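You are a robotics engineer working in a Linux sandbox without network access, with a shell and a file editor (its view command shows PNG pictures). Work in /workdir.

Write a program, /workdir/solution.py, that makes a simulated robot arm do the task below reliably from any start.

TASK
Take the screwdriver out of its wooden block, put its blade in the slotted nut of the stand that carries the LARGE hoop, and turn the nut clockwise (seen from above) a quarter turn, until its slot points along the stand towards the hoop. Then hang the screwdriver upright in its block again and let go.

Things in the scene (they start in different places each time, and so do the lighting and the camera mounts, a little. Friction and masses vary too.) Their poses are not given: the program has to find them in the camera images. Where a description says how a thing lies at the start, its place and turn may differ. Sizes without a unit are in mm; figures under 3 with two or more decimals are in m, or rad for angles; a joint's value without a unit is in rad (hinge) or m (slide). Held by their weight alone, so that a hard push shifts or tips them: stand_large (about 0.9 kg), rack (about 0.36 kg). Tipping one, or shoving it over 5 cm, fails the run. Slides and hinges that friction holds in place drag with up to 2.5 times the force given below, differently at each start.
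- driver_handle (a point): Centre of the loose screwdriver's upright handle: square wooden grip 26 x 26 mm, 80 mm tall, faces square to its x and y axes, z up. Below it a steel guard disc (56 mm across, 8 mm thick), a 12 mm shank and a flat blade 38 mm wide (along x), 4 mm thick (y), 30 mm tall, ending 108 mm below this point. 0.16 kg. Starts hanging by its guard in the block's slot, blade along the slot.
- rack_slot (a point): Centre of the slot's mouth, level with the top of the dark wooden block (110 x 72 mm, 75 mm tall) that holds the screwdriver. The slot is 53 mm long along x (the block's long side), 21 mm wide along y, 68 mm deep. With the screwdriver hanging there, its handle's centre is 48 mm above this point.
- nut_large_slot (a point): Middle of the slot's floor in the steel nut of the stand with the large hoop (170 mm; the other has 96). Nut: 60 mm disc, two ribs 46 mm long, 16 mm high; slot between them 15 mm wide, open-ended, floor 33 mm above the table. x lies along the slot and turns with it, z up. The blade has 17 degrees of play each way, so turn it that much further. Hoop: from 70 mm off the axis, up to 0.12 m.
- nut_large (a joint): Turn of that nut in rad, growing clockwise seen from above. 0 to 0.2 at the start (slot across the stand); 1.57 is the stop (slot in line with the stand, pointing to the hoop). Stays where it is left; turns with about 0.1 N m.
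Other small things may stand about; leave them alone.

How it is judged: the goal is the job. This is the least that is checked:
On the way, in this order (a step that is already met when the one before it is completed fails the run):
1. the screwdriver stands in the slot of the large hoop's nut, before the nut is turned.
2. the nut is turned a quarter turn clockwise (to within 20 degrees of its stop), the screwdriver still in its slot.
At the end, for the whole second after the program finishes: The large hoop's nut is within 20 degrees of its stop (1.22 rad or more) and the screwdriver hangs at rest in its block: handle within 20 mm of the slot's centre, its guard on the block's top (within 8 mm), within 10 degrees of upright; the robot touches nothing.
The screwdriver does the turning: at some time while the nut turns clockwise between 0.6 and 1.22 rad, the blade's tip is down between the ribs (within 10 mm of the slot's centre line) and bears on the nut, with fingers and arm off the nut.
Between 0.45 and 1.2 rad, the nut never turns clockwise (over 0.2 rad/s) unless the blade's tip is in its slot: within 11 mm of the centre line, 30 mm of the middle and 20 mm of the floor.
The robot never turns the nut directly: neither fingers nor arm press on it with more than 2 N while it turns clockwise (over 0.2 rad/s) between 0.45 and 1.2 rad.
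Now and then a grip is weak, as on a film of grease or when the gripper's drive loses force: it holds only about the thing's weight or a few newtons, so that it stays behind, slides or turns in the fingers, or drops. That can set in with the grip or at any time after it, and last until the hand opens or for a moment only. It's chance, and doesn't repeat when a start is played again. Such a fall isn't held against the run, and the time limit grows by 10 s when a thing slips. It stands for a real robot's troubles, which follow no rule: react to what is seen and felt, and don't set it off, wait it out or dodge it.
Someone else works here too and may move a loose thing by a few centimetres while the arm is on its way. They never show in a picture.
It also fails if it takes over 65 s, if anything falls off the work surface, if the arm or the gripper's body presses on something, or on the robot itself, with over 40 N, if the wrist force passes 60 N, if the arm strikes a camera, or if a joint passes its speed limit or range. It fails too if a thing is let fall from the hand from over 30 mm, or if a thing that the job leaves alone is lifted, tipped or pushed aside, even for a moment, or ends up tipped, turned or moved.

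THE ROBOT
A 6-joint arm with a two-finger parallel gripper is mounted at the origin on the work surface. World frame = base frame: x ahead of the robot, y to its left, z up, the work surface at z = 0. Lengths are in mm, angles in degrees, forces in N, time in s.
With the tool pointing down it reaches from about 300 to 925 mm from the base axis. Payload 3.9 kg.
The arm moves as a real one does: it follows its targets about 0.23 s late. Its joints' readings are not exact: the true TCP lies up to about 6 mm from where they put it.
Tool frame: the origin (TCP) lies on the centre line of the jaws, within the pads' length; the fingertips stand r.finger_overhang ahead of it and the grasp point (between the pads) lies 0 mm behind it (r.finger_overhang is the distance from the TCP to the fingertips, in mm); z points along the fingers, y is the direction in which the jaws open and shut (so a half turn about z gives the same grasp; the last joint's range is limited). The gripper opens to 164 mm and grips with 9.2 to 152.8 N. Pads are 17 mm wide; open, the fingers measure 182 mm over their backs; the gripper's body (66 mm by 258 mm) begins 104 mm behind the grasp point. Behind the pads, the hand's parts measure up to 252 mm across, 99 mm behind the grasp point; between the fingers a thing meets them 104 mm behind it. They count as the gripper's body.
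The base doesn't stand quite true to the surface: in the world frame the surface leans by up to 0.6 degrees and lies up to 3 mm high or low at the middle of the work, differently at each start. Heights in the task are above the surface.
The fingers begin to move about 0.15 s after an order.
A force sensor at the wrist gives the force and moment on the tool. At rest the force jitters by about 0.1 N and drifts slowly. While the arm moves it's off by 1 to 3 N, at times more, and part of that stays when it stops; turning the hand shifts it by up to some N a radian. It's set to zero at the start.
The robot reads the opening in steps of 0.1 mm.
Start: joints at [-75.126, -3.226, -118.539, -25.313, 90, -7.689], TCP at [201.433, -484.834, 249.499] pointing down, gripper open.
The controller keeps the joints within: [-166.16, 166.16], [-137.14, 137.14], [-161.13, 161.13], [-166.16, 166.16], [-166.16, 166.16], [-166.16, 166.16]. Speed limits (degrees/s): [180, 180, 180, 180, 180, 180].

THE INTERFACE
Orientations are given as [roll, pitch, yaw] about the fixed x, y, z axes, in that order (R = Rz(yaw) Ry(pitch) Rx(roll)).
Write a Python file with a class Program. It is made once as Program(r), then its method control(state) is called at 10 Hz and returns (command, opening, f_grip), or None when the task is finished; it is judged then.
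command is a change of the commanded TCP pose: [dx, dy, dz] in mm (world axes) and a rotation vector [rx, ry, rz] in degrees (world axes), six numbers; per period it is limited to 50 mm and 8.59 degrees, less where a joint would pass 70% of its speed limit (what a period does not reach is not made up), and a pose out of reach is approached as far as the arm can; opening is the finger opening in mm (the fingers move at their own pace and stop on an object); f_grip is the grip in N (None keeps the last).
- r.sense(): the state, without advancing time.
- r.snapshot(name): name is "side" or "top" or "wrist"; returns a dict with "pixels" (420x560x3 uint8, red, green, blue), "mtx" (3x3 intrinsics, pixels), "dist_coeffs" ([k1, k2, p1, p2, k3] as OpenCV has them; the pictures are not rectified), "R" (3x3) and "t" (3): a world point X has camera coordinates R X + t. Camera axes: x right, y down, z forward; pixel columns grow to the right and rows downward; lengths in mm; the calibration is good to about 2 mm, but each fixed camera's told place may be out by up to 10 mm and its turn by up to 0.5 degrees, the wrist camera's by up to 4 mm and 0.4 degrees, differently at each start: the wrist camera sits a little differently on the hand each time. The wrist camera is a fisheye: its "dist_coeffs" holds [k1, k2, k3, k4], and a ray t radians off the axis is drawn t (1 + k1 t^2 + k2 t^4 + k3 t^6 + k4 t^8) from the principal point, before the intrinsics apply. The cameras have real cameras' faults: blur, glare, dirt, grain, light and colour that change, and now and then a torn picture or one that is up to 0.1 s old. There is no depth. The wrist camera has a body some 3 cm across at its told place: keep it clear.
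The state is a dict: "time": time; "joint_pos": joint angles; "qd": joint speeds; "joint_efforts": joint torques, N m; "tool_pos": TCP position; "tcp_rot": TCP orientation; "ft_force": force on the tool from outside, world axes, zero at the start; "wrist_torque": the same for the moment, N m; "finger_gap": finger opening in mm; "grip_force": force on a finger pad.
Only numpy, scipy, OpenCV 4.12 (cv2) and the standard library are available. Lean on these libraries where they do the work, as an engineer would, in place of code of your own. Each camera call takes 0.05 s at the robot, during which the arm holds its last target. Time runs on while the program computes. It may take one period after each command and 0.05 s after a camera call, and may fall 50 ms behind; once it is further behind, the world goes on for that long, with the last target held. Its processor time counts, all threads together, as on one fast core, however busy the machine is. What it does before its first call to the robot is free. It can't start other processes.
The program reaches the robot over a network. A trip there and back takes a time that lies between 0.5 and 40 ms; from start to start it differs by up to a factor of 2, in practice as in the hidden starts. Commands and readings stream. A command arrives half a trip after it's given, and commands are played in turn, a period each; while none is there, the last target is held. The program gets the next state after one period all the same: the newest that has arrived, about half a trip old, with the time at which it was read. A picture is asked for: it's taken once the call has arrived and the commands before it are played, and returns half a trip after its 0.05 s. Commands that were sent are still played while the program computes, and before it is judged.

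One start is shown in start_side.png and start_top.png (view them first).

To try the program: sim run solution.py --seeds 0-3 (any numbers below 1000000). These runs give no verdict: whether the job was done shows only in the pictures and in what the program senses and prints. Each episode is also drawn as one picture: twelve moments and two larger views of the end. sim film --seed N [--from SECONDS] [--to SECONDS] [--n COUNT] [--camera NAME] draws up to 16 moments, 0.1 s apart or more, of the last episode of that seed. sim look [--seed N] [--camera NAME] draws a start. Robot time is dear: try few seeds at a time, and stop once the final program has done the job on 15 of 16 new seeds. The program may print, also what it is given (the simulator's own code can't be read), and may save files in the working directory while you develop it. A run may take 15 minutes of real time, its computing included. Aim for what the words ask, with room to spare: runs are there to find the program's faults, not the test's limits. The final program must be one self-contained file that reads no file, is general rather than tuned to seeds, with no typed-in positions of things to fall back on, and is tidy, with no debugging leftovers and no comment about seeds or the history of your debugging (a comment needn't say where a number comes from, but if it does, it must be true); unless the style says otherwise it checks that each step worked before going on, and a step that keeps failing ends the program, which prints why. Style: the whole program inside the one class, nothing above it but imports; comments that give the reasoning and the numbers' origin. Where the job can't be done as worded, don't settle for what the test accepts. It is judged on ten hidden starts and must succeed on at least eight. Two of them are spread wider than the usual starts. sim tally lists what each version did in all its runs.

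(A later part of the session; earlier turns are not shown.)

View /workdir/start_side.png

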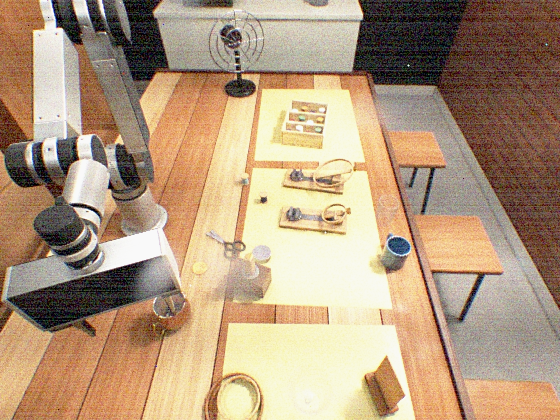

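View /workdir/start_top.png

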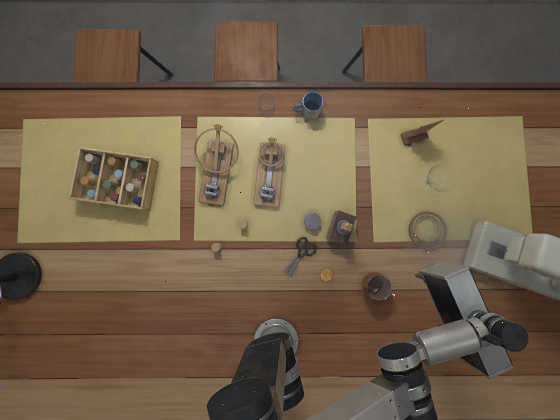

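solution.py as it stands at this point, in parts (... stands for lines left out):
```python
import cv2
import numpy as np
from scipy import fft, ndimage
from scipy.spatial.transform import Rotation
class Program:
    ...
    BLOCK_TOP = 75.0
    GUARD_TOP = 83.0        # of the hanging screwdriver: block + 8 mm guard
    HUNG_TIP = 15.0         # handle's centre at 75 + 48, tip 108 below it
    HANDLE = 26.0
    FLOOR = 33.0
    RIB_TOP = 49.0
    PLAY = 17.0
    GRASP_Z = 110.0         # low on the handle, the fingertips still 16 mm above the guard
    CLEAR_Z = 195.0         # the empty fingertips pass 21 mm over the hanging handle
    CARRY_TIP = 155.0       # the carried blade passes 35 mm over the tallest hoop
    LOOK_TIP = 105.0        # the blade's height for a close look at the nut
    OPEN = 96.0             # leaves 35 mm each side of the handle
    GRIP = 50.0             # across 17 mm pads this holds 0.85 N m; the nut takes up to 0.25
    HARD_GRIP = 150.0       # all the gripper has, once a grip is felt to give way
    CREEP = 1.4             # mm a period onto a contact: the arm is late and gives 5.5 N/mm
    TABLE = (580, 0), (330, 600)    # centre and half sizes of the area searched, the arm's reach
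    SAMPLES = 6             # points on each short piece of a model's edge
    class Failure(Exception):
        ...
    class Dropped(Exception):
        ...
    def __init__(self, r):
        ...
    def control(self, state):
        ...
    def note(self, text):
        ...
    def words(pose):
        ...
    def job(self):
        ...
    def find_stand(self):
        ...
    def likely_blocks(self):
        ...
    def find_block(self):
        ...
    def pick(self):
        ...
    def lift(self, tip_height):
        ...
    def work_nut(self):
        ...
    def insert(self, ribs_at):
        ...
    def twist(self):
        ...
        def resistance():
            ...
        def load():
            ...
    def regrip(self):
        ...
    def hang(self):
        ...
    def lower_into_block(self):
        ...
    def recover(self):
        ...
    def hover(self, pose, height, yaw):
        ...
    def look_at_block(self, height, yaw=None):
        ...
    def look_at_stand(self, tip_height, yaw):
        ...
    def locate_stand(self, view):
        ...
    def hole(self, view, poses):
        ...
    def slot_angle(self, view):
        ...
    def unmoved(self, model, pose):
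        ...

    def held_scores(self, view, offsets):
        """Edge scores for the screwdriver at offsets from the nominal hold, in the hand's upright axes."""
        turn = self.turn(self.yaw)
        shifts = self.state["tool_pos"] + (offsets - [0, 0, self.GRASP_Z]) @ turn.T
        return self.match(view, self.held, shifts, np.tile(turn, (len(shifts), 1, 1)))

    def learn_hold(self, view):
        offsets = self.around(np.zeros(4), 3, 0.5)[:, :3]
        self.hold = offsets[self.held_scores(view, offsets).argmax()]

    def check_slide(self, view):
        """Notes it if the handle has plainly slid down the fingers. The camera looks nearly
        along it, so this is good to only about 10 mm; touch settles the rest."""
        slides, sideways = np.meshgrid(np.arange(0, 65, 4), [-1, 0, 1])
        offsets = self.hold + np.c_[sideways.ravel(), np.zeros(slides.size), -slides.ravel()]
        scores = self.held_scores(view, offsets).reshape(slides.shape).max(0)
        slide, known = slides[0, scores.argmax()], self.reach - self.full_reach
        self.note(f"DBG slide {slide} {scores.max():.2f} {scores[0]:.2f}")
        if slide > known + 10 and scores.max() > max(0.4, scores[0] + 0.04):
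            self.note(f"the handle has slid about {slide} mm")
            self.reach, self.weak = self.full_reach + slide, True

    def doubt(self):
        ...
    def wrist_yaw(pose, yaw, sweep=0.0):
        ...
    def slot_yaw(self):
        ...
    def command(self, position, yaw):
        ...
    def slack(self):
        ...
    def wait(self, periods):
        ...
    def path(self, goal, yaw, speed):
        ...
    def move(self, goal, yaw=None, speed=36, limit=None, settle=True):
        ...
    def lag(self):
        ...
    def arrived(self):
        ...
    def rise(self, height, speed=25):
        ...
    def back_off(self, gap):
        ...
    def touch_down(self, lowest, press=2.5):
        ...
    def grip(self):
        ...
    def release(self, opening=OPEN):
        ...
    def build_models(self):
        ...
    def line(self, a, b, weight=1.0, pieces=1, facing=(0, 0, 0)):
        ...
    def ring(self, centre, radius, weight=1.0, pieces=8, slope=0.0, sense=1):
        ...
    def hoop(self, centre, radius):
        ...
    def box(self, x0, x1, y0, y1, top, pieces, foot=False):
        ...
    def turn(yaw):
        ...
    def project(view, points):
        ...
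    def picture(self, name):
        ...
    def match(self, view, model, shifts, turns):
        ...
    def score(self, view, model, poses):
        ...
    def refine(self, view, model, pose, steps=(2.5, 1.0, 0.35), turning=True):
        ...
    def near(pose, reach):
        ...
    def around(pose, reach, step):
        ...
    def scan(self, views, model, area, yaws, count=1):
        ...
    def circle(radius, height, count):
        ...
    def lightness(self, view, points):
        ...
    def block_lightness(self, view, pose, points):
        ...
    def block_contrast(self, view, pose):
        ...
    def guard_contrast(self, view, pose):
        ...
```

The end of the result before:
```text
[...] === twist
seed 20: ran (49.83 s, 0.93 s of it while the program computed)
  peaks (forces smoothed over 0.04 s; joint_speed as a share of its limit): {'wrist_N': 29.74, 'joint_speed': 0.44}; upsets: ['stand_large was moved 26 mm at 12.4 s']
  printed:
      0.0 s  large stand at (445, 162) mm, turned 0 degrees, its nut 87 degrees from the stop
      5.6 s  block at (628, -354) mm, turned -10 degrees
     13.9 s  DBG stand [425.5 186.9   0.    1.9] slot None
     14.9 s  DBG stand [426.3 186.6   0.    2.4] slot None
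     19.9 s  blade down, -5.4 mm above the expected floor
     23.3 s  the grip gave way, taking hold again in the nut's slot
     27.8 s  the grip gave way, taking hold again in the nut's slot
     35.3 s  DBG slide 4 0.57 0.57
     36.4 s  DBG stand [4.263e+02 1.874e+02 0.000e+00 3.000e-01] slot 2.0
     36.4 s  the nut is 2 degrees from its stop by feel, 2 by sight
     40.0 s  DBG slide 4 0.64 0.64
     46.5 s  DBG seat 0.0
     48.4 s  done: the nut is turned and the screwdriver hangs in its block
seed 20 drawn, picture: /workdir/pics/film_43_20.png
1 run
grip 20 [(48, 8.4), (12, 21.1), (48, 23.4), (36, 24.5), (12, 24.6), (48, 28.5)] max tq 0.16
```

```bash
cd /workdir; cp solution.py dev/with_dbg.py; sed -i '/self.note(f"DBG/d' solution.py; cat -n solution.py | sed -n 1,470p; awk 'length>110' solution.py | wc -l
```

```text
     1	import cv2
     2	import numpy as np
     3	from scipy import fft, ndimage
     4	from scipy.spatial.transform import Rotation
     5	
     6	
     7	class Program:
     8	    """Turns the large stand's nut with the screwdriver, then hangs the screwdriver up again.
     9	
    10	    The fixed cameras say which thing is where, to about 2 cm. The wrist camera, held straight
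    11	    above a thing so that height errors drop out, places it to a millimetre or two. Heights come
    12	    from touch. A thing's pose is [x, y, 0, yaw] in mm and degrees. The steps are generators
    13	    that yield one command per period.
    14	    """
    15	
    16	    # Sizes from the task, in mm and degrees.
    17	    BLOCK_TOP = 75.0
    18	    GUARD_TOP = 83.0        # of the hanging screwdriver: block + 8 mm guard
    19	    HUNG_TIP = 15.0         # handle's centre at 75 + 48, tip 108 below it
    20	    HANDLE = 26.0
    21	    FLOOR = 33.0
    22	    RIB_TOP = 49.0
    23	    PLAY = 17.0
    24	
    25	    GRASP_Z = 110.0         # low on the handle, the fingertips still 16 mm above the guard
    26	    CLEAR_Z = 195.0         # the empty fingertips pass 21 mm over the hanging handle
    27	    CARRY_TIP = 155.0       # the carried blade passes 35 mm over the tallest hoop
    28	    LOOK_TIP = 105.0        # the blade's height for a close look at the nut
    29	    OPEN = 96.0             # leaves 35 mm each side of the handle
    30	    GRIP = 50.0             # across 17 mm pads this holds 0.85 N m; the nut takes up to 0.25
    31	    HARD_GRIP = 150.0       # all the gripper has, once a grip is felt to give way
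    32	    CREEP = 1.4             # mm a period onto a contact: the arm is late and gives 5.5 N/mm
    33	    TABLE = (580, 0), (330, 600)    # centre and half sizes of the area searched, the arm's reach
    34	    SAMPLES = 6             # points on each short piece of a model's edge
    35	
    36	    class Failure(Exception):
    37	        """A step that cannot be made to work."""
    38	
    39	    class Dropped(Exception):
    40	        """The screwdriver is no longer between the fingers."""
    41	
    42	    def __init__(self, r):
    43	        cv2.setNumThreads(1)
    44	        self.r = r
    45	        self.build_models()
    46	        self.steps = self.job()
    47	        self.state = None
    48	        self.position = self.yaw = None         # the commanded TCP pose; the hand always points down
    49	        self.opening = self.OPEN
    50	        self.holding = False
    51	        self.nut_turned = False
    52	        self.slot = None                        # degrees that the nut is short of its stop
    53	        self.weak = False                       # the present grip has given way at some time
    54	        self.reach = self.full_reach = None     # TCP down to the blade's tip: now, and as gripped
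    55	        self.hold = None                        # the handle's offset in the hand, as gripped
    56	        self.lens = None                        # the wrist camera's told place in the hand's upright axes
    57	        self.lens_error = np.zeros(3)           # that less its true place
    58	        self.overview = None                    # the fixed cameras' first pictures
    59	        self.stand = self.rack = self.driver = None
    60	
    61	    def control(self, state):
    62	        self.state = state
    63	        try:
    64	            return next(self.steps, None)
    65	        except self.Failure as why:
    66	            print(f"Stopped at {state['time']:.1f} s: {why}")
    67	            return None
    68	
    69	    def note(self, text):
    70	        print(f"{self.state['time']:5.1f} s  {text}")
    71	
    72	    @staticmethod
    73	    def words(pose):
    74	        return f"({pose[0]:.0f}, {pose[1]:.0f}) mm, turned {pose[3]:.0f} degrees"
    75	
    76	    # ------------------------------------------------------------------ the job
    77	
    78	    def job(self):
    79	        self.position = np.array(self.state["tool_pos"], float)
    80	        self.yaw = self.state["tcp_rot"][2]
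    81	        shot = self.r.snapshot("wrist")
    82	        self.lens = (-shot["R"].T @ shot["t"] - self.position) @ self.turn(self.yaw)
    83	        self.overview = [self.picture("top"), self.picture("side")]
    84	        self.find_stand()
    85	        yield from self.find_block()
    86	        hanging = True
    87	        for _ in range(6):
    88	            try:
    89	                if not hanging:
    90	                    yield from self.recover()
    91	                if not self.nut_turned:
    92	                    yield from self.pick()
    93	                    yield from self.work_nut()
    94	                    yield from self.hang()
    95	                self.note("done: the nut is turned and the screwdriver hangs in its block")
    96	                return
    97	            except self.Dropped:
    98	                self.holding = hanging = False
    99	                self.note("the screwdriver is neither held nor where it should be")
   100	        raise self.Failure("the screwdriver keeps slipping away")
   101	
   102	    def find_stand(self):
   103	        """Of all that looks like a stand to the fixed cameras, takes the one whose hoop is large."""
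   104	        stands = []
   105	        for pose, _ in self.scan(self.overview, self.base, self.TABLE, np.arange(-180, 180, 5), 7):
   106	            merit, fits = 0, []
   107	            for view in self.overview:
   108	                near, _ = self.scan([view], self.base, self.near(pose, 24), pose[3] + np.arange(-16, 17, 4))[0]
   109	                starts = near + np.outer([-7, 0, 7], [0, 0, 0, 1])
   110	                near, value = max((self.refine(view, self.base + self.large_hoop, start, (3.0, 1.2))
   111	                                   for start in starts), key=lambda fit: fit[1])
   112	                large, small = (self.score(view, hoop, near)[0] for hoop in (self.large_hoop, self.small_hoop))
   113	                merit += value + large - small
   114	                fits.append(near)
   115	            stands.append((merit, fits[0]))
   116	        merit, self.stand = max(stands, key=lambda entry: entry[0])
   117	        if merit < 0.85:
   118	            raise self.Failure("no stand with a large hoop in sight")
   119	        # The nut starts 78.5 to 90 degrees from its stop. The top camera reads that to about
   120	        # 5 degrees, so its reading is averaged with the middle of the range.
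   121	        self.slot = (np.clip(self.slot_angle(self.overview[0]) or 84, 78.5, 90) + 84) / 2
   122	        self.note(f"large stand at {self.words(self.stand)}, its nut {self.slot:.0f} degrees from the stop")
   123	
   124	    def likely_blocks(self):
   125	        top, side = self.overview
   126	        model, blocks = self.block + self.guard, []
   127	        for pose, value in self.scan(self.overview, model, self.TABLE, np.arange(-90, 90, 6), 8):
   128	            aside, _ = self.scan([side], model, self.near(pose, 24), [pose[3]])[0]
   129	            blocks.append((value + self.block_contrast(top, pose) / 2 + self.block_contrast(side, aside) / 4, pose))
   130	        return [pose for _, pose in sorted(blocks, key=lambda entry: -entry[0])[:3]]
   131	
   132	    def find_block(self):
   133	        """Confirms the block with the wrist camera and calibrates that camera's place.
   134	
   135	        A misplaced camera shifts what it sees by a vector that turns with the hand, so two
   136	        looks a quarter turn apart give that vector. Without this it could be 6 mm off, more
   137	        than the nut's slot allows.
   138	        """
   139	        for self.rack in self.likely_blocks():
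   140	            for _ in range(3):
   141	                yaw = self.wrist_yaw(self.rack, self.rack[3])
   142	                across = self.wrist_yaw(self.rack, yaw + 90)
   143	                if not (yield from self.look_at_block(self.CLEAR_Z, across)):
   144	                    break
   145	                first = self.rack
   146	                if not (yield from self.look_at_block(self.CLEAR_Z, yaw)):
   147	                    break
   148	                spread = (self.turn(across) - self.turn(yaw))[:2, :2]
   149	                error = np.append(np.linalg.solve(spread, (first - self.rack)[:2]), 0)
   150	                if np.linalg.norm(error) < 8:   # otherwise the block was moved in between
   151	                    self.lens_error = error
   152	                    self.rack[:3] -= self.turn(yaw) @ error
   153	                    self.driver = self.rack     # it starts in the middle of the slot
   154	                    self.note(f"block at {self.words(self.rack)}")
   155	                    return
   156	        raise self.Failure("cannot find the screwdriver in its block")
   157	
   158	    def pick(self):
   159	        """Takes the hanging screwdriver, the blade's width along the tool's x axis."""
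   160	        for _ in range(4):
   161	            yaw = self.wrist_yaw(self.rack, self.rack[3])
   162	            yield from self.move([*self.driver[:2], self.CLEAR_Z], yaw, settle=False)
   163	            clear = yield from self.move([*self.driver[:2], self.GRASP_Z], speed=12, limit=8)
   164	            if clear and self.unmoved(self.block + self.guard, self.rack):
   165	                if (yield from self.grip()):
   166	                    self.reach = self.full_reach = self.state["tool_pos"][2] - self.HUNG_TIP
   167	                    self.learn_hold(self.picture("wrist"))
   168	                    if (yield from self.lift(self.CARRY_TIP)):
   169	                        return
   170	                self.note("poor grip, taking hold again")
   171	                yield from self.release()
   172	            yield from self.rise(self.CLEAR_Z)
   173	            if not (yield from self.look_at_block(self.CLEAR_Z)):
   174	                raise self.Dropped
   175	        raise self.Failure("cannot get a firm grip on the screwdriver")
   176	
   177	    def lift(self, tip_height):
   178	        """Lifts the screwdriver straight up. If the grip is felt to give way, or the handle is
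   179	        seen to have slid, sets it back where it came from and gives False."""
   180	        start, reach = self.position.copy(), self.reach
   181	        targets = self.path([*start[:2], tip_height + reach], self.yaw, 14)
   182	        for target in targets + 4 * targets[-1:]:
   183	            yield self.command(*target)
   184	            if self.weak:
   185	                yield from self.back_off(0)
   186	                break
   187	        else:
   188	            self.check_slide(self.picture("wrist"))
   189	            if self.reach == reach:
   190	                return True
   191	            safe = min(start[2] + self.reach - reach + self.doubt(), self.position[2])
   192	            yield from self.move([*start[:2], safe], speed=12, limit=8)
   193	        yield from self.touch_down(start[2], press=8)
   194	        self.reach = reach + self.position[2] - start[2]
   195	        return False
   196	
   197	    def work_nut(self):
   198	        """Puts the blade in the slot and turns, until the nut is known to be at its stop."""
   199	        yield from self.look_at_stand(self.CARRY_TIP, self.slot_yaw())
   200	        ribs_at = None
   201	        for _ in range(4):
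   202	            seen = self.slot_angle((yield from self.look_at_stand(self.LOOK_TIP, self.slot_yaw())))
   203	            if seen is not None and abs(seen - self.slot) < 8:
   204	                self.slot = float(np.clip(seen, 0, 90))
   205	            contact = yield from self.insert(ribs_at)
   206	            if contact is None:
   207	                self.note("the nut is not where it was seen, looking again")
   208	                yield from self.rise(self.LOOK_TIP + self.reach)
   209	                continue
   210	            for _ in range(3):
   211	                ribs_at = None if (yield from self.twist()) else contact
   212	                if not self.weak:
   213	                    break
   214	                yield from self.regrip()
   215	                if self.slot < 3:
   216	                    break
   217	            # A short lift first: a screwdriver that stays behind is then still between the fingers.
   218	            for _ in range(3):
   219	                if (yield from self.lift(self.FLOOR + 42)):
   220	                    break
   221	                yield from self.regrip()
   222	            heading = self.stand[3]
   223	            seen = self.slot_angle((yield from self.look_at_stand(self.LOOK_TIP, self.yaw)))
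   224	            self.slot = max(self.slot + heading - self.stand[3], 0)     # the stand may have swung along
   225	            self.note(f"the nut is {self.slot:.0f} degrees from its stop by feel, "
   226	                      + ("hidden by glare" if seen is None else f"{seen:.0f} by sight"))
   227	            if seen is not None and abs(seen - self.slot) > 12:
   228	                self.slot = float(np.clip(seen, 0, 90))
   229	            if self.slot < 8:
   230	                self.nut_turned = True
   231	                return
   232	        raise self.Failure("the nut does not come round")
   233	
   234	    def insert(self, ribs_at):
   235	        """Lowers the blade to the slot's floor; gives the TCP's height there, or None if the
   236	        nut is not where it was seen. ribs_at is a height already found to be the ribs' top.
   237	
   238	        A contact nearer the ribs' height than the floor's means either a rib or a screwdriver
   239	        that has slid down in the fingers. Touching to either side tells which.
   240	        """
   241	        depth = self.RIB_TOP - self.FLOOR
   242	        floor = self.FLOOR + self.reach if ribs_at is None else ribs_at - depth
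   243	        lowest = min(floor, self.FLOOR + self.full_reach) - 13      # allows for the table's lean
   244	        above, first = floor + depth + 12 + self.doubt(), None
   245	        model, across = self.base + self.large_hoop, self.turn(self.slot_yaw())[:2, 1]
   246	        for tries, offset in enumerate([0, 6, -6, 0]):
   247	            spot = self.stand[:2] + offset * across
   248	            yield from self.move([*spot, self.position[2]], self.slot_yaw(), settle=False)
   249	            yield from self.move([*spot, above], speed=10, limit=6)
   250	            if tries == 0 and not self.unmoved(model, self.stand):
   251	                return None
   252	            contact = yield from self.touch_down(lowest)
   253	            if contact is None or not self.unmoved(model, self.stand):
   254	                return None
   255	            self.note(f"blade down, {contact - floor:.1f} mm above the expected floor")
   256	            first = first or contact
   257	            if contact < max(floor, first - depth) + depth / 2 or tries == 3:
   258	                if abs(contact - self.FLOOR - self.reach) > depth / 2:
   259	                    self.reach = contact - self.FLOOR
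   260	                return contact
   261	            above = contact + (depth + 3 if self.doubt() else 5)    # in doubt, this may be the floor
   262	            yield from self.rise(above)
   263	
   264	    def twist(self):
   265	        """Turns the blade until the nut is at its stop or the grip gives way, keeping count of
   266	        how far the nut was felt to follow. Gives False if the blade found no rib to push."""
   267	        if self.weak:
   268	            return True
   269	        start, height = self.yaw, self.position[2]
   270	        in_line = start - ((start - self.stand[3] + 45) % 180 - 45)
   271	        goal = in_line - self.PLAY - 1      # the last degree seats the nut on its stop
   272	        force, torque = self.state["ft_force"], self.state["wrist_torque"][2]
   273	
   274	        def resistance():
   275	            return self.state["wrist_torque"][2] - torque
   276	
   277	        def load():
   278	            return self.state["ft_force"] - force
   279	
   280	        # Take up the play lightly: half the nut's least torque shows that the blade has a rib.
   281	        while resistance() < 0.05 and self.yaw > goal:
   282	            if start - self.yaw > 2 * self.PLAY + 8:
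   283	                return False
   284	            yield self.command(self.position, self.yaw - (3 if start - self.yaw < 9 else 1.5))
   285	        # A stiff nut can hold harder than the table holds the stand, which would then swing
   286	        # round with it. Bearing down pins the stand; the late arm takes the 9 N on to about 18.
   287	        while load()[2] < 9 and height - self.position[2] < 9:
   288	            yield self.command(self.position - [0, 0, 0.5], self.yaw)
   289	        late = 5
   290	        while late and not self.weak:
   291	            if resistance() > 0.05:
   292	                self.slot = float(np.clip(self.yaw + self.lag() + self.PLAY - in_line, 0, self.slot))
   293	            push = load() * [1, 1, 0]
   294	            if resistance() > 0.6 or np.linalg.norm(push) > 25:
   295	                break
   296	            self.weak = load()[2] < 5       # the handle slides up the fingers
   297	            left = max(self.yaw - goal, 0)
   298	            late -= left < 0.01
   299	            # Giving way to a side force keeps the blade on the nut's axis.
   300	            give = 0.03 * (push - np.clip(push, -2, 2))
   301	            yield self.command(self.position + give, self.yaw - min(np.clip(left / 4, 1, 4), left))
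   302	        # Take the weight off, then turn back within the play: the blade comes free, the nut stays.
   303	        if self.weak:
   304	            self.reach -= height - self.position[2]
   305	            height = self.position[2]
   306	        yield self.command(np.append(self.position[:2], height + 0.5), self.yaw + self.lag())
   307	        yield from self.wait(3)
   308	        yield from self.move(self.position, self.yaw + self.PLAY - 5)
   309	        return True
   310	
   311	    def regrip(self):
   312	        """Takes a fresh hold, low on the handle, while the screwdriver stands in the nut's slot.
   313	        The fingers open only enough to let go, so that it can lean on them but not topple."""
   314	        self.note("the grip gave way, taking hold again in the nut's slot")
   315	        yield from self.release(self.HANDLE + 9)
   316	        height = self.position[2] - self.reach + self.full_reach
   317	        if height < self.position[2] - 3:
   318	            yield from self.touch_down(height)
   319	        else:
   320	            yield from self.rise(height)
   321	        yield from self.grip()
   322	        if not self.holding:
   323	            raise self.Dropped
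   324	        self.reach = self.full_reach
   325	
   326	    def hang(self):
   327	        """Lowers the screwdriver into the block until its guard rests, lets go and checks."""
   328	        yield from self.rise(self.CARRY_TIP + self.reach, speed=12)
   329	        if not (yield from self.look_at_block(self.CARRY_TIP + self.reach)):
   330	            raise self.Failure("cannot find the empty block")
   331	        yield from self.move([*self.rack[:2], self.position[2]], self.wrist_yaw(self.rack, self.rack[3]), settle=False)
   332	        yield from self.lower_into_block()
   333	        yield from self.release()
   334	        yield from self.rise(self.CLEAR_Z)
   335	        if not (yield from self.look_at_block(self.CLEAR_Z)):
   336	            raise self.Dropped
   337	
   338	    def lower_into_block(self):
   339	        """From straight above. If the blade lands on the block's top, tries a little to each side."""
   340	        least = min(self.reach, self.full_reach)
   341	        mouth, seat = self.BLOCK_TOP + self.reach, self.HUNG_TIP + self.reach
   342	        centre, doubt = self.position[:2], self.doubt()
   343	        above = mouth + 12 + doubt
   344	        for offset in (0, 0), (10, 0), (-10, 0), (0, 8), (0, -8), (20, 0), (-20, 0):
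   345	            spot = centre + self.turn(self.rack[3])[:2, :2] @ offset
   346	            yield from self.move([*spot, self.position[2]], settle=False)
   347	            yield from self.move([*spot, above], speed=12, limit=6)
   348	            contact = yield from self.touch_down(max(self.BLOCK_TOP + least, mouth - doubt) - 10)
   349	            if contact is None:
   350	                if not doubt:
   351	                    yield from self.move([*spot, seat + 14], speed=6, limit=6, settle=False)
   352	                contact = yield from self.touch_down(self.HUNG_TIP + least - 12)
   353	                if contact is None or contact < seat + 24 + doubt:      # the shank would catch at 30
   354	                    return
   355	            self.note("the screwdriver catches on the block's top")
   356	            above = max(contact, mouth + doubt) + 6
   357	            yield from self.rise(above)
   358	        raise self.Failure("the blade does not go into the block")
   359	
   360	    def recover(self):
   361	        self.opening = self.OPEN
   362	        yield from self.rise(self.CLEAR_Z)
   363	        if not (yield from self.look_at_block(self.CLEAR_Z)):
   364	            raise self.Failure("the screwdriver has fallen")
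   365	
   366	    # ------------------------------------------------------------------ looking with the hand
   367	
   368	    def hover(self, pose, height, yaw):
   369	        """Holds the wrist camera above a thing and takes a picture."""
   370	        spot = pose[:2] - (self.turn(yaw) @ self.lens)[:2]
   371	        spot *= max(1, 315 / np.linalg.norm(spot))      # the arm reaches no nearer than 300
   372	        yield from self.move([*spot, height], yaw)
   373	        view = self.picture("wrist")
   374	        if self.holding:
   375	            self.check_slide(view)
   376	        return view
   377	
   378	    def look_at_block(self, height, yaw=None):
   379	        """Updates the block's pose; tells if it is there, with the screwdriver unless that is held."""
   380	        models = [self.block + self.mouth] + ([] if self.holding else [self.block + self.guard])
   381	        if yaw is None:
   382	            yaw = self.wrist_yaw(self.rack, self.rack[3])
   383	        for _ in range(3):
   384	            view = yield from self.hover(self.rack, height, yaw)
   385	            area, yaws = self.near(self.rack, 70), self.rack[3] + np.arange(-30, 31, 5)
   386	            pose, value = max((self.scan([view], model, area, yaws)[0] for model in models), key=lambda fit: fit[1])
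   387	            if value < 0.25:
   388	                return False
   389	            full = bool(not self.holding and self.guard_contrast(view, pose) > 0.12)
   390	            pose, _ = self.refine(view, models[full], pose)
   391	            shift, self.rack = np.linalg.norm((pose - self.rack)[:2]), pose
   392	            if shift < 25:      # near enough to straight below the camera
   393	                break
   394	        if full:
   395	            self.driver, _ = self.refine(view, self.guard + self.handle_top, pose, (2.0, 1.0), turning=False)
   396	        return full or self.holding
   397	
   398	    def look_at_stand(self, tip_height, yaw):
   399	        """Updates the stand's pose; gives the picture."""
   400	        for _ in range(3):
   401	            view = yield from self.hover(self.stand, tip_height + self.reach, yaw)
   402	            pose = self.locate_stand(view)
   403	            shift, self.stand = np.linalg.norm((pose - self.stand)[:2]), pose
   404	            if shift < 25:
   405	                break
   406	        return view
   407	
   408	    def locate_stand(self, view):
   409	        """The stand's pose near where it was last seen.
   410	
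   411	        Glare can wash out all but the dark hole in the nut's middle, so dark spots are tried
   412	        as well as the best edge fits, and the hole has a say in the final position.
   413	        """
   414	        model = self.base + self.large_hoop
   415	        starts = [pose for pose, _ in self.scan([view], self.base, self.near(self.stand, 70),
   416	                                                self.stand[3] + np.arange(-36, 25, 4), 2)]
   417	        for reach in 16, 64:
   418	            poses = self.around(self.stand, reach, 2.0)
   419	            starts.append(poses[self.hole(view, poses).argmax()])
   420	        fits = []
   421	        for start in starts:
   422	            pose, _ = self.refine(view, model, start, (2.0, 0.8))
   423	            poses = self.around(pose, 4, 0.5)
   424	            merit = self.score(view, model, poses) + 0.3 * self.hole(view, poses)
   425	            fits.append((merit.max(), poses[merit.argmax()]))
   426	        merit, pose = max(fits, key=lambda entry: entry[0])
   427	        if merit < 0.2:
   428	            raise self.Failure("cannot make out the stand from above")
   429	        if self.score(view, model, pose)[0] < 0.25:
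   430	            # Too few edges: go by the hole alone, and believe only a large change of heading.
   431	            if abs(pose[3] - self.stand[3]) < 7:
   432	                pose[3] = self.stand[3]
   433	            poses = self.around(pose, 6, 0.5)
   434	            pose = poses[self.hole(view, poses).argmax()]
   435	        return pose
   436	
   437	    def hole(self, view, poses):
   438	        """How much darker the nut's middle is than a ring round it, from -1 to 1."""
   439	        points = poses[:, None, :3] + np.r_[self.circle(2, self.FLOOR, 8), self.circle(11, self.FLOOR, 8)]
   440	        light = self.lightness(view, points)
   441	        dip = light[:, 8:].mean(1) - light[:, :8].mean(1)
   442	        dip *= self.project(view, points[:, 0])[:, 1] < view["rows"] - 8
   443	        return dip / (np.abs(dip) + 15)
   444	
   445	    def slot_angle(self, view):
   446	        """Degrees from the slot to the stand's length, or None if glare has whitened the nut.
   447	        The ribs make stripes: averaged along them, the nut's picture varies most across them."""
   448	        angles = np.arange(-15.0, 106.0)
   449	        across, along = np.mgrid[-20:21:2, -16:17:2]
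   450	        patch = np.c_[along.ravel(), across.ravel(), np.full(along.size, (self.FLOOR + self.RIB_TOP) / 2)]
   451	        turns = self.turn(self.stand[3] + angles).transpose(0, 2, 1)
   452	        light = self.lightness(view, patch @ turns + self.stand[:3])
   453	        if np.median(light) > 95:
   454	            return None
   455	        stripes = (np.diff(light.reshape(-1, *along.shape).mean(2)) ** 2).mean(1)
   456	        return angles[ndimage.gaussian_filter1d(stripes, 3).argmax()]
   457	
   458	    def unmoved(self, model, pose):
   459	        """False if a last picture shows the thing clearly elsewhere: someone has moved it."""
   460	        view = self.picture("wrist")
   461	        best, _ = self.scan([view], model, self.near(pose, 60), pose[3] + np.arange(-16, 17, 4))[0]
   462	        best, there = self.refine(view, model, best, (2.0, 1.0))
   463	        _, here = self.refine(view, model, pose, (1.2, 0.6))
   464	        return there < max(here + 0.04, 0.3) or np.linalg.norm((best - pose)[:2]) < 8
   465	
   466	    def held_scores(self, view, offsets):
   467	        """Edge scores for the screwdriver at offsets from the nominal hold, in the hand's upright axes."""
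   468	        turn = self.turn(self.yaw)
   469	        shifts = self.state["tool_pos"] + (offsets - [0, 0, self.GRASP_Z]) @ turn.T
   470	        return self.match(view, self.held, shifts, np.tile(turn, (len(shifts), 1, 1)))
6
```

```bash
cd /workdir; python3 - <<'E'
s=open('solution.py').read()
def rep(a,b):
    global s
    assert s.count(a)==1,a
    s=s.replace(a,b)
def cut(a,b,new=''):
    global s
    i=s.index(a); j=s.index(b,i); s=s[:i]+new+s[j:]
rep("# mm a period onto a contact: the arm is late and gives 5.5 N/mm","# mm a period onto a contact: the arm stops late, at about 5 N/mm")
rep("# centre and half sizes of the area searched, the arm's reach","# centre and half sizes of the area searched: what the arm can reach")
rep("on to about 18.","on to about 20.")
rep('''        """The screwdriver is no longer between the fingers."""''','''        """The screwdriver is not where it should be, in the fingers or in its block."""''')
rep('''                    yield from self.work_nut()
                    yield from self.hang()
''','''                    try:
                        yield from self.work_nut()
                    except self.Failure:
                        yield from self.hang()      # put the tool away before giving up
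                        raise
                    yield from self.hang()
''')
rep('''    def job(self):
''','''    def job(self):
        """Find the things, then pick, turn and hang; start over if the screwdriver is lost."""
''')
rep('''    def likely_blocks(self):
''','''    def likely_blocks(self):
        """The three best places for the block in the fixed cameras, by outline and by darkness."""
''')
rep('''            blocks.append((value + self.block_contrast(top, pose) / 2 + self.block_contrast(side, aside) / 4, pose))
''','''            contrast = self.block_contrast(top, pose) / 2 + self.block_contrast(side, aside) / 4
            blocks.append((value + contrast, pose))
''')
rep('''                near, _ = self.scan([view], self.base, self.near(pose, 24), pose[3] + np.arange(-16, 17, 4))[0]
''','''                yaws = pose[3] + np.arange(-16, 17, 4)
                near, _ = self.scan([view], self.base, self.near(pose, 24), yaws)[0]
''')
rep('''                large, small = (self.score(view, hoop, near)[0] for hoop in (self.large_hoop, self.small_hoop))
''','''                large, small = (self.score(view, hoop, near)[0]
                                for hoop in (self.large_hoop, self.small_hoop))
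''')
rep("        if merit < 0.85:\n","        if merit < 0.85:        # the real one scores 1.3 or more, other things 0.8 or less\n")
cut("            heading = self.stand[3]\n","        raise self.Failure(\"the nut does not",'''            yield from self.check_nut()
            if self.slot < 8:       # well inside the 20 degrees allowed
                self.nut_turned = True
                return
''')
rep('''    def insert(self, ribs_at):''','''    def check_nut(self):
        """Corrects the felt angle of the nut by a picture: the stand may have swung along."""
        heading = self.stand[3]
        seen = self.slot_angle((yield from self.look_at_stand(self.LOOK_TIP, self.yaw)))
        self.slot = max(self.slot + heading - self.stand[3], 0)
        self.note(f"the nut is {self.slot:.0f} degrees from its stop by feel, "
                  + ("its ribs not visible" if seen is None else f"{seen:.0f} by sight"))
        if seen is not None and abs(seen - self.slot) > 12:
            self.slot = float(np.clip(seen, 0, 90))

    def insert(self, ribs_at):''')
rep('''        yield from self.move([*self.rack[:2], self.position[2]], self.wrist_yaw(self.rack, self.rack[3]), settle=False)
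''','''        yaw = self.wrist_yaw(self.rack, self.rack[3])
        yield from self.move([*self.rack[:2], self.position[2]], yaw, settle=False)
''')
rep("seat + 14], speed=6","seat + 22], speed=6")
rep('''    def recover(self):
''','''    def recover(self):
        """A screwdriver that stayed in its block, or fell back in, can be taken again."""
''')
rep('"the screwdriver has fallen"','"the screwdriver has fallen outside its block, and I cannot stand it up again"')
rep('''            pose, value = max((self.scan([view], model, area, yaws)[0] for model in models), key=lambda fit: fit[1])
''','''            fits = [self.scan([view], model, area, yaws)[0] for model in models]
            pose, value = max(fits, key=lambda fit: fit[1])
''')
rep("or None if glare has whitened the nut.","or None if glare or dirt hides the ribs.")
cut("        if np.median(light) > 95:","    def unmoved(",'''        stripes = (np.diff(light.reshape(-1, *along.shape).mean(2)) ** 2).mean(1)
        stripes = ndimage.gaussian_filter1d(stripes, 3)
        if np.median(light) > 95 or stripes.max() < 3.5 * stripes.min():
            return None
        return angles[stripes.argmax()]

''')
rep('''        shifts = self.state["tool_pos"] + (offsets - [0, 0, self.GRASP_Z]) @ turn.T
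''','''        shifts = view["eye"] + (offsets - [0, 0, self.GRASP_Z] - self.lens + self.lens_error) @ turn.T
''')
rep('''    def learn_hold(self, view):
''','''    def learn_hold(self, view):
        """Notes how a fresh grip looks, for check_slide to compare with."""
''')
rep("max(0.4, scores[0] + 0.04)","max(0.4, scores[0] + 0.06)")
open('solution.py','w').write(s)
E
sed -n '485,$p' solution.py; time sim run solution.py --seeds 100-107
```

```text
        turn = self.turn(self.yaw)
        shifts = view["eye"] + (offsets - [0, 0, self.GRASP_Z] - self.lens + self.lens_error) @ turn.T
        return self.match(view, self.held, shifts, np.tile(turn, (len(shifts), 1, 1)))

    def learn_hold(self, view):
        """Notes how a fresh grip looks, for check_slide to compare with."""
        offsets = self.around(np.zeros(4), 3, 0.5)[:, :3]
        self.hold = offsets[self.held_scores(view, offsets).argmax()]

    def check_slide(self, view):
        """Notes it if the handle has plainly slid down the fingers. The camera looks nearly
        along it, so this is good to only about 10 mm; touch settles the rest."""
        slides, sideways = np.meshgrid(np.arange(0, 65, 4), [-1, 0, 1])
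        offsets = self.hold + np.c_[sideways.ravel(), np.zeros(slides.size), -slides.ravel()]
        scores = self.held_scores(view, offsets).reshape(slides.shape).max(0)
        slide, known = slides[0, scores.argmax()], self.reach - self.full_reach
        if slide > known + 10 and scores.max() > max(0.4, scores[0] + 0.06):
            self.note(f"the handle has slid about {slide} mm")
            self.reach, self.weak = self.full_reach + slide, True

    def doubt(self):
        """How far the tip may be from where it is thought to be, in height."""
        return 16 if self.weak else 0

    # ------------------------------------------------------------------ moving and gripping

    @staticmethod
    def wrist_yaw(pose, yaw, sweep=0.0):
        """yaw or its half turn, whichever keeps the last joint nearer the middle of its range
        over a sweep. That joint is near zero when the hand's x axis points away from the base."""
        bearing = np.degrees(np.arctan2(pose[1], pose[0]))
        return yaw - 180 * np.round((yaw + sweep / 2 - bearing) / 180)

    def slot_yaw(self):
        """The hand's yaw that lines the blade up with the nut's slot and leaves room to turn."""
        return self.wrist_yaw(self.stand, self.stand[3] + self.slot, sweep=-self.slot - self.PLAY)

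    def command(self, position, yaw):
        """One period's order. Every order passes here, so this is where the grip is watched."""
        if self.holding:
            gap = self.state["finger_gap"]
            if gap < self.HANDLE - 8:
                raise self.Dropped
            self.weak |= self.slack() or abs(gap - self.HANDLE) > 2
        change = np.r_[position - self.position, 0, 0, yaw - self.yaw]
        self.position, self.yaw = np.array(position, float), yaw
        return change, self.opening, self.HARD_GRIP if self.holding and self.weak else self.GRIP

    def slack(self):
        return self.state["grip_force"] < 0.8 * self.GRIP

    def wait(self, periods):
        for _ in range(periods):
            yield self.command(self.position, self.yaw)

    def path(self, goal, yaw, speed):
        """Poses a period apart, on an arc round the base so that they stay within reach."""
        start, end = (np.array([np.hypot(p[0], p[1]), np.arctan2(p[1], p[0]), p[2], heading])
                      for p, heading in ((self.position, self.yaw), (goal, yaw)))
        length = np.linalg.norm((end - start) * [1, max(start[0], end[0]), 1, 0])
        # Both the hand's turn and the last joint's stay under the controller's limits, since
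        # what a period does not reach would be lost.
        angle = max(abs(yaw - self.yaw), abs(yaw - self.yaw - np.degrees(end[1] - start[1])) * 0.75)
        # An even pace smoothed over a short ramp keeps the acceleration near 1 m/s^2.
        periods = int(np.ceil(max(length / speed, angle / 8, np.sqrt(length / 10), 1)))
        ramp = int(np.clip(np.ceil(max(length, 3 * angle) / periods / 10), 1, 4))
        shares = np.cumsum(np.convolve(np.ones(periods), np.ones(ramp))) / (periods * ramp)
        return [(np.array([radius * np.cos(bearing), radius * np.sin(bearing), z]), heading)
                for radius, bearing, z, heading in start + np.outer(shares, end - start)]

    def move(self, goal, yaw=None, speed=36, limit=None, settle=True):
        """Moves the TCP at up to speed mm a period. With a limit, stops at that upward force
        in N and gives False."""
        before = self.state["ft_force"][2]
        targets = self.path(goal, self.yaw if yaw is None else yaw, speed)
        for i, target in enumerate(targets + targets[-1:] * (8 if settle else 0)):
            if limit and self.state["ft_force"][2] - before > limit:
                yield from self.back_off(4)
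                return False
            if i > len(targets) and self.arrived():
                break
            yield self.command(*target)
        return True

    def lag(self):
        """Degrees by which the hand's true yaw is anticlockwise of the commanded one."""
        return (self.state["tcp_rot"][2] - self.yaw + 180) % 360 - 180

    def arrived(self):
        return np.linalg.norm(self.state["tool_pos"] - self.position) < 2 and abs(self.lag()) < 0.6

    def rise(self, height, speed=25):
        yield from self.move([*self.position[:2], max(height, self.position[2])], speed=speed, settle=False)

    def back_off(self, gap):
        """Takes back the part of the orders that the late arm has not yet carried out."""
        yield self.command(np.append(self.position[:2], self.state["tool_pos"][2] + gap), self.yaw)
        yield from self.wait(4)

    def touch_down(self, lowest, press=2.5):
        """Creeps down to a contact and stays just touching; gives its height, or None.
        A slack grip may be lowered faster: the handle slides before the force can grow."""
        before, late = self.state["ft_force"][2], 5
        while late:
            if self.state["ft_force"][2] - before > press:
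                contact = self.state["tool_pos"][2]
                yield from self.back_off(0.7)
                return contact
            pace = self.CREEP * (2.5 if self.holding and self.slack() else 1)
            down = np.clip(self.position[2] - lowest, 0, pace)
            late -= down < 0.01
            yield self.command(self.position - [0, 0, down], self.yaw)
        return None

    def grip(self):
        """Closes the fingers; tells whether they hold the handle by its faces, with full force."""
        self.opening, gaps = 0.0, []
        while len(gaps) < 5 or (np.ptp(gaps[-3:]) > 0.3 and len(gaps) < 20):
            yield from self.wait(1)
            gaps.append(self.state["finger_gap"])
        self.holding = gaps[-1] > self.HANDLE - 8
        self.weak = self.slack() or abs(gaps[-1] - self.HANDLE) > 2
        return not self.weak

    def release(self, opening=OPEN):
        self.holding, self.opening = False, opening
        for _ in range(15):
            yield from self.wait(1)
            if self.state["finger_gap"] > min(opening - 1, 55):
                return
        raise self.Failure("the fingers do not open")

    # ------------------------------------------------------------------ edge models

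    def build_models(self):
        """Each model is a list of short edge pieces in the thing's own frame.

        Sizes that the task doesn't give (plank, steel strip, the hoops' place and their
        25 degree slope) were measured in the cameras' pictures.
        """
        plank = self.box(-50, 198, -49, 49, 18.5, pieces=(5, 2), foot=True)
        strip = (self.line((35, -12.5, 20), (68, -12.5, 20), weight=2)
                 + self.line((68, 12.5, 20), (35, 12.5, 20), weight=2))
        disc = self.ring((0, 0, self.FLOOR), 30, weight=2)
        self.base = plank + strip + disc
        self.large_hoop = self.hoop((147, 0, 74), 82)
        self.small_hoop = self.hoop((146, 0, 68), 45)
        self.block = self.box(-55, 55, -36, 36, self.BLOCK_TOP, pieces=(2, 2), foot=True)
        self.block_ends = np.array([(x, y, self.BLOCK_TOP) for x in (-46, -39, 39, 46) for y in range(-27, 28, 9)])
        self.mouth = self.box(-26.5, 26.5, -10.5, 10.5, self.BLOCK_TOP, pieces=(2, 1))
        self.guard = self.ring((0, 0, self.GUARD_TOP), 28, weight=1.5, sense=-1)
        low, high = self.GUARD_TOP, self.GUARD_TOP + 80
        self.handle_top = 2 * self.box(-13, 13, -13, 13, high, pieces=(2, 2))
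        # What the wrist camera sees of a held screwdriver: the near half of guard and handle.
        self.held = [piece for piece in self.ring((0, 0, low), 28, pieces=12) if piece[0][:, 0].mean() > 0]
        for side, z in (-13, low), (13, high):
            self.held += self.line((13, -13, z), (13, 13, z), 1.5, 2)
            self.held += self.line((13, side, low), (13, side, high), 0.3, 3)

    def line(self, a, b, weight=1.0, pieces=1, facing=(0, 0, 0)):
        """A piece is (points, tangents, the way it must face to be seen, weight)."""
        a, b = np.array(a, float), np.array(b, float)
        length, count = np.linalg.norm(b - a), pieces * self.SAMPLES
        points = a + np.outer((np.arange(count) + 0.5) / count, b - a)
        tangents = np.tile((b - a) / length, (self.SAMPLES, 1))
        return [(p, tangents, facing, weight * length / pieces) for p in np.split(points, pieces)]

    def ring(self, centre, radius, weight=1.0, pieces=8, slope=0.0, sense=1):
        """Outlines run anticlockwise round what is darker or greyer than its surroundings."""
        count = pieces * self.SAMPLES
        angle = (np.arange(count) + 0.5) * 2 * np.pi / count
        axes = np.array([[np.cos(slope), 0, np.sin(slope)], [0, 1, 0]])
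        points = centre + radius * np.c_[np.cos(angle), np.sin(angle)] @ axes
        tangents = sense * np.c_[-np.sin(angle), np.cos(angle)] @ axes
        return [(p, t, (0, 0, 0), weight * 2 * np.pi * radius / pieces)
                for p, t in zip(np.split(points, pieces), np.split(tangents, pieces))]

    def hoop(self, centre, radius):
        return sum((self.ring(centre, radius + rim, 0.25, 12, np.radians(25)) for rim in (-4, 4)), [])

    def box(self, x0, x1, y0, y1, top, pieces, foot=False):
        corners = [(x0, y0), (x1, y0), (x1, y1), (x0, y1), (x0, y0)]
        edges = []
        for i, facing in enumerate([(0, -1, 0), (1, 0, 0), (0, 1, 0), (-1, 0, 0)]):
            a, b = corners[i:i + 2]
            edges += self.line((*a, top), (*b, top), 1.0, pieces[i % 2])
            if foot:
                edges += self.line((*a, 0), (*b, 0), 0.5, pieces[i % 2], facing)
        return edges

    # ------------------------------------------------------------------ seeing

    @staticmethod
    def turn(yaw):
        """Rotation matrix about z, or a stack of them."""
        return Rotation.from_rotvec(np.multiply.outer(yaw, [0, 0, 1]), degrees=True).as_matrix()

    @staticmethod
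    def project(view, points):
        """World points to pixels. Written out because OpenCV's also works out Jacobians,
        which is too slow for the many poses tried here."""
        cam = (points.reshape(-1, 3) @ view["R"].T + view["t"]).astype(np.float32)
        x, y, z = cam.T
        k = np.float32(view["dist_coeffs"])
        if len(k) == 4:
            off_axis = np.hypot(x, y) + 1e-6
            ray = np.arctan2(off_axis, z)
            scale = ray * np.polyval(np.r_[k[::-1], 1], ray * ray) / off_axis
            x, y = x * scale, y * scale
        else:
            x, y = x / z, y / z
            q = x * x + y * y
            scale = 1 + q * (k[0] + q * (k[1] + q * k[4]))
            x, y = (x * scale + 2 * k[2] * x * y + k[3] * (q + 2 * x * x),
                    y * scale + 2 * k[3] * x * y + k[2] * (q + 2 * y * y))
        m = view["mtx"]
        pixels = np.stack([m[0, 0] * x + m[0, 2], m[1, 1] * y + m[1, 2]], -1)
        return pixels.astype(np.float32).reshape(*points.shape[:-1], 2)

    def picture(self, name):
        """The median of three shots, which drops a torn one and calms the grain."""
        shots = [self.r.snapshot(name) for _ in range(3)]
        a, b, c = (shot["pixels"] for shot in shots)
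        pixels = np.maximum(np.minimum(a, b), np.minimum(np.maximum(a, b), c))
        view = dict(shots[-1], pixels=pixels)
        lab = cv2.cvtColor(pixels.astype(np.float32) / 255, cv2.COLOR_RGB2Lab)
        view["lab"] = lab = cv2.GaussianBlur(lab, (0, 0), 0.7) * np.float32([1, 1.3, 1.3])
        view["gx"] = cv2.Sobel(lab, -1, 1, 0, scale=1 / 8)
        view["gy"] = cv2.Sobel(lab, -1, 0, 1, scale=1 / 8)
        view["rows"] = len(pixels)
        if name == "wrist":
            # The hand's dark body fills the picture from about row 230 down, under a bright rim.
            darkening = view["gy"][215:245, 200:360, 0].mean(1)
            view["rows"] = 215 + darkening.argmin() - 9
            view["t"] = view["t"] + view["R"] @ self.turn(self.yaw) @ self.lens_error
        view["eye"] = -view["R"].T @ view["t"]
        return view

    def match(self, view, model, shifts, turns):
        """How well the picture's edges follow the model (0 to 1) in each of some nearby poses.

        The colour gradient across a piece is averaged along it first, so grain and wood
        figure cancel, and then saturated, so no single strong edge rules.
        """
        points, tangents, facing, weight = (np.array(part) for part in zip(*model))
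        mid = len(shifts) // 2
        placed = points @ turns[mid].T + shifts[mid]
        pixels = self.project(view, placed)
        seen = np.sum((view["eye"] - placed.mean(1)) * (facing @ turns[mid].T), 1) >= 0
        along = (self.project(view, placed + tangents @ turns[mid].T) - pixels)[seen]
        along /= np.linalg.norm(along, axis=-1, keepdims=True) + 1e-9
        pixels = self.project(view, points[seen].reshape(-1, 3) @ turns.transpose(0, 2, 1)
                              + shifts[:, None])
        gx, gy = (cv2.remap(view[g], pixels, None, cv2.INTER_CUBIC)
                  .reshape(len(shifts), -1, self.SAMPLES, 3) for g in ("gx", "gy"))
        across = along[:, None, :, 1] @ gx - along[:, None, :, 0] @ gy
        edge = np.linalg.norm(across[:, :, 0], axis=-1) / self.SAMPLES
        rows = pixels[..., 1].reshape(*edge.shape, -1).max(-1)
        weight = weight[seen] * np.clip(view["rows"] - rows, 0, 1)
        return (edge / (edge + 6) * weight).sum(1) / (weight.sum(1) + 1)

    def score(self, view, model, poses):
        poses = np.atleast_2d(poses)
        return self.match(view, model, poses[:, :3], self.turn(poses[:, 3]))

    def refine(self, view, model, pose, steps=(2.5, 1.0, 0.35), turning=True):
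        """Ever finer grid search round a pose; gives the best pose and its score."""
        span = np.arange(-2, 3)
        grid = np.stack(np.meshgrid(span, span, [0], 0.6 * span if turning else [0]), -1)
        for step in steps:
            poses = pose + step * grid.reshape(-1, 4)
            scores = self.score(view, model, poses)
            pose = poses[scores.argmax()]
        return pose, scores.max()

    @staticmethod
    def near(pose, reach):
        return pose[:2], (reach, reach)

    @staticmethod
    def around(pose, reach, step):
        span = np.arange(-reach, reach + step / 2, step)
        return pose + np.stack(np.meshgrid(span, span, [0], [0]), -1).reshape(-1, 4)

    def scan(self, views, model, area, yaws, count=1):
        """The best few poses in an area, on a 4 mm grid, each with its score.

        Each picture is flattened onto the plane of the model's first edge, and its edge
        directions are correlated with the model's edges near that plane. Half the credit is for
        any edge that runs the right way, half for the right sign: the block is darker than the
        table, and low things of wood and steel are less yellow. Views after the first may be
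        20 mm off, as the cameras' told places may disagree by that much.
        """
        cell, (centre, reach) = 4.0, area
        height = model[0][0][0, 2] + 3
        channel = 0 if height > self.BLOCK_TOP else 2       # Lab: lightness or yellowness
        flat = [e for e in model if abs(e[0][0, 2] - height) < 16 and not any(e[2])]
        points, tangents, _, weight = (np.array(part) for part in zip(*flat))
        points, tangents = (a.reshape(-1, 3) @ [1, 1j, 0] for a in (points, tangents))
        weight = np.repeat(weight / weight.sum() / self.SAMPLES, self.SAMPLES)
        rim = int(np.abs(points).max() / cell) + 2
        size = [fft.next_fast_len(2 * (int(r / cell) + rim) + 1) for r in reach]
        xs, ys = (c + cell * (np.arange(n) - n // 2) for c, n in zip(centre, size))
        plane = np.stack(np.broadcast_arrays(xs[None], ys[:, None], height), -1)
        spectra = []
        for view in views:
            pixels = self.project(view, plane)
            lab = cv2.remap(view["lab"], pixels, None, cv2.INTER_LINEAR)
            g = cv2.Sobel(lab, -1, 1, 0, scale=1 / 8) + 1j * cv2.Sobel(lab, -1, 0, 1, scale=1 / 8)
            g[pixels[..., 1] > view["rows"]] = 0
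            fields = np.array([(g * g).sum(-1) / ((np.abs(g) ** 2).sum(-1) + 4),
                               g[..., channel] / (np.abs(g[..., channel]) + 1)], np.complex64)
            spectra.append(ndimage.fourier_gaussian(fft.fft2(fields), (0, 0.8, 0.8)))
        best = np.full((size[1] - 2 * rim, size[0] - 2 * rim), -1, np.float32)
        best_yaw = best.copy()
        for yaw in yaws:
            spin = np.exp(1j * np.radians(yaw))
            at, outward = points * spin / cell, -1j * tangents * spin
            kernel = np.zeros(spectra[0].shape, np.complex64)
            cells = np.rint(at.imag).astype(int), np.rint(at.real).astype(int)
            np.add.at(kernel[0], cells, weight * outward ** 2)
            np.add.at(kernel[1], cells, weight * outward)
            kernel = fft.fft2(kernel).conj()
            first, *others = (fft.ifft2((s * kernel).sum(0)).real.copy() for s in spectra)
            total = first + sum(cv2.dilate(m, np.ones((11, 11), np.uint8)) for m in others)
            total = total[rim:-rim, rim:-rim] / (2 * len(views))
            best_yaw[total > best] = yaw
            np.maximum(best, total, out=best)
        found = []
        for _ in range(count):
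            _, value, _, (i, j) = cv2.minMaxLoc(best)
            found.append((np.array([xs[i + rim], ys[j + rim], 0, best_yaw[j, i]]), value))
            cv2.circle(best, (i, j), 7, -1, -1)
        return found

    @staticmethod
    def circle(radius, height, count):
        angle = np.arange(count) * 2 * np.pi / count
        return np.c_[radius * np.cos(angle), radius * np.sin(angle), np.full(count, height)]

    def lightness(self, view, points):
        return cv2.remap(view["lab"], self.project(view, points), None, cv2.INTER_CUBIC)[..., 0]

    def block_lightness(self, view, pose, points):
        return self.lightness(view, points[None] @ self.turn(pose[3]).T + pose[:3]) + 10

    def block_contrast(self, view, pose):
        """How much darker the block's two ends are than both the guard and the table round it."""
        guard, table, ends = (
            np.percentile(self.block_lightness(view, pose, points), share) for points, share in
            ((self.circle(22, self.GUARD_TOP, 24), 60), (self.circle(110, 0, 24), 60), (self.block_ends, 70)))
        return np.log(min(guard, table) / ends)

    def guard_contrast(self, view, pose):
        """How much lighter the block's middle is than its ends: a screwdriver is, a slot is not."""
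        middle = np.array([(x, y, self.GUARD_TOP) for x in range(-18, 19, 6) for y in range(-12, 13, 6)])
        return np.log(self.block_lightness(view, pose, middle).mean()
                      / self.block_lightness(view, pose, self.block_ends).mean())
seed 100: ran (38.58 s, 1.27 s of it while the program computed)
  peaks (forces smoothed over 0.04 s; joint_speed as a share of its limit): {'wrist_N': 21.52, 'joint_speed': 0.45}
  printed:
      0.0 s  large stand at (577, -8) mm, turned -10 degrees, its nut 84 degrees from the stop
      5.9 s  block at (484, -162) mm, turned -9 degrees
     18.2 s  blade down, -0.5 mm above the expected floor
     26.2 s  the nut is 0 degrees from its stop by feel, 0 by sight
     37.1 s  done: the nut is turned and the screwdriver hangs in its block
seed 101: ran (39.77 s, 0.89 s of it while the program computed)
  peaks (forces smoothed over 0.04 s; joint_speed as a share of its limit): {'wrist_N': 24.12, 'joint_speed': 0.54}
  printed:
      0.0 s  large stand at (613, 5) mm, turned 3 degrees, its nut 84 degrees from the stop
      6.6 s  block at (502, 326) mm, turned 10 degrees
     19.0 s  blade down, 2.4 mm above the expected floor
     27.0 s  the nut is 1 degrees from its stop by feel, -1 by sight
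     38.3 s  done: the nut is turned and the screwdriver hangs in its block
seed 102: ran (42.41 s, 0.97 s of it while the program computed)
  peaks (forces smoothed over 0.04 s; joint_speed as a share of its limit): {'wrist_N': 25.41, 'joint_speed': 0.47}; upsets: ['stand_large was moved 26 mm at 2.5 s']
  printed:
      0.0 s  large stand at (516, -246) mm, turned -4 degrees, its nut 86 degrees from the stop
      6.6 s  block at (446, 306) mm, turned -6 degrees
     21.0 s  blade down, -3.2 mm above the expected floor
     29.0 s  the nut is 3 degrees from its stop by feel, 1 by sight
     40.9 s  done: the nut is turned and the screwdriver hangs in its block
seed 103: ran (39.03 s, 0.84 s of it while the program computed)
  peaks (forces smoothed over 0.04 s; joint_speed as a share of its limit): {'wrist_N': 28.33, 'joint_speed': 0.46}; upsets: ['stand_large was moved 18 mm at 2.8 s']
  printed:
      0.0 s  large stand at (482, -104) mm, turned 9 degrees, its nut 86 degrees from the stop
      5.4 s  block at (613, -277) mm, turned 12 degrees
     18.6 s  blade down, -1.1 mm above the expected floor
     26.7 s  the nut is 2 degrees from its stop by feel, -1 by sight
     37.5 s  done: the nut is turned and the screwdriver hangs in its block
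seed 104: ran (39.58 s, 1.48 s of it while the program computed)
  peaks (forces smoothed over 0.04 s; joint_speed as a share of its limit): {'wrist_N': 23.56, 'joint_speed': 0.47}
  printed:
      0.0 s  large stand at (458, 293) mm, turned -8 degrees, its nut 82 degrees from the stop
      5.9 s  block at (479, -236) mm, turned 2 degrees
     18.5 s  blade down, 2.7 mm above the expected floor
     26.2 s  the nut is 0 degrees from its stop by feel, -1 by sight
     38.1 s  done: the nut is turned and the screwdriver hangs in its block
seed 105: ran (43.26 s, 1.05 s of it while the program computed)
  peaks (forces smoothed over 0.04 s; joint_speed as a share of its limit): {'wrist_N': 21.77, 'joint_speed': 0.56}; upsets: ['stand_large was moved 29 mm at 7.7 s']
  printed:
      0.0 s  large stand at (561, -268) mm, turned -0 degrees, its nut 84 degrees from the stop
      5.9 s  block at (513, -93) mm, turned 12 degrees
      9.0 s  poor grip, taking hold again
     23.0 s  blade down, 0.1 mm above the expected floor
     31.0 s  the nut is 1 degrees from its stop by feel, -1 by sight
     41.8 s  done: the nut is turned and the screwdriver hangs in its block
seed 106: ran (39.03 s, 1.16 s of it while the program computed)
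  peaks (forces smoothed over 0.04 s; joint_speed as a share of its limit): {'wrist_N': 22.33, 'joint_speed': 0.45}
  printed:
      0.0 s  large stand at (606, 85) mm, turned -1 degrees, its nut 83 degrees from the stop
      5.8 s  block at (571, -261) mm, turned -20 degrees
     18.3 s  blade down, 2.1 mm above the expected floor
     26.4 s  the nut is 1 degrees from its stop by feel, -1 by sight
     37.5 s  done: the nut is turned and the screwdriver hangs in its block
seed 107: ran (54.16 s, 1.45 s of it while the program computed)
  peaks (forces smoothed over 0.04 s; joint_speed as a share of its limit): {'wrist_N': 25.96, 'joint_speed': 0.59}
  printed:
      0.0 s  large stand at (436, 1) mm, turned 6 degrees, its nut 84 degrees from the stop
      6.9 s  block at (475, 326) mm, turned -13 degrees
     18.9 s  poor grip, taking hold again
     33.4 s  blade down, 0.6 mm above the expected floor
     41.2 s  the nut is 2 degrees from its stop by feel, 2 by sight
     52.7 s  done: the nut is turned and the screwdriver hangs in its block
seed 100 drawn, picture: /workdir/pics/film_51_100.png
seed 101 drawn, picture: /workdir/pics/film_51_101.png
seed 102 drawn, picture: /workdir/pics/film_51_102.png
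seed 103 drawn, picture: /workdir/pics/film_51_103.png
seed 104 drawn, picture: /workdir/pics/film_51_104.png
seed 105 drawn, picture: /workdir/pics/film_51_105.png
seed 106 drawn, picture: /workdir/pics/film_51_106.png
seed 107 drawn, picture: /workdir/pics/film_51_107.png
8 run

real	2m56.055s
user	0m0.039s
sys	0m0.013s
```

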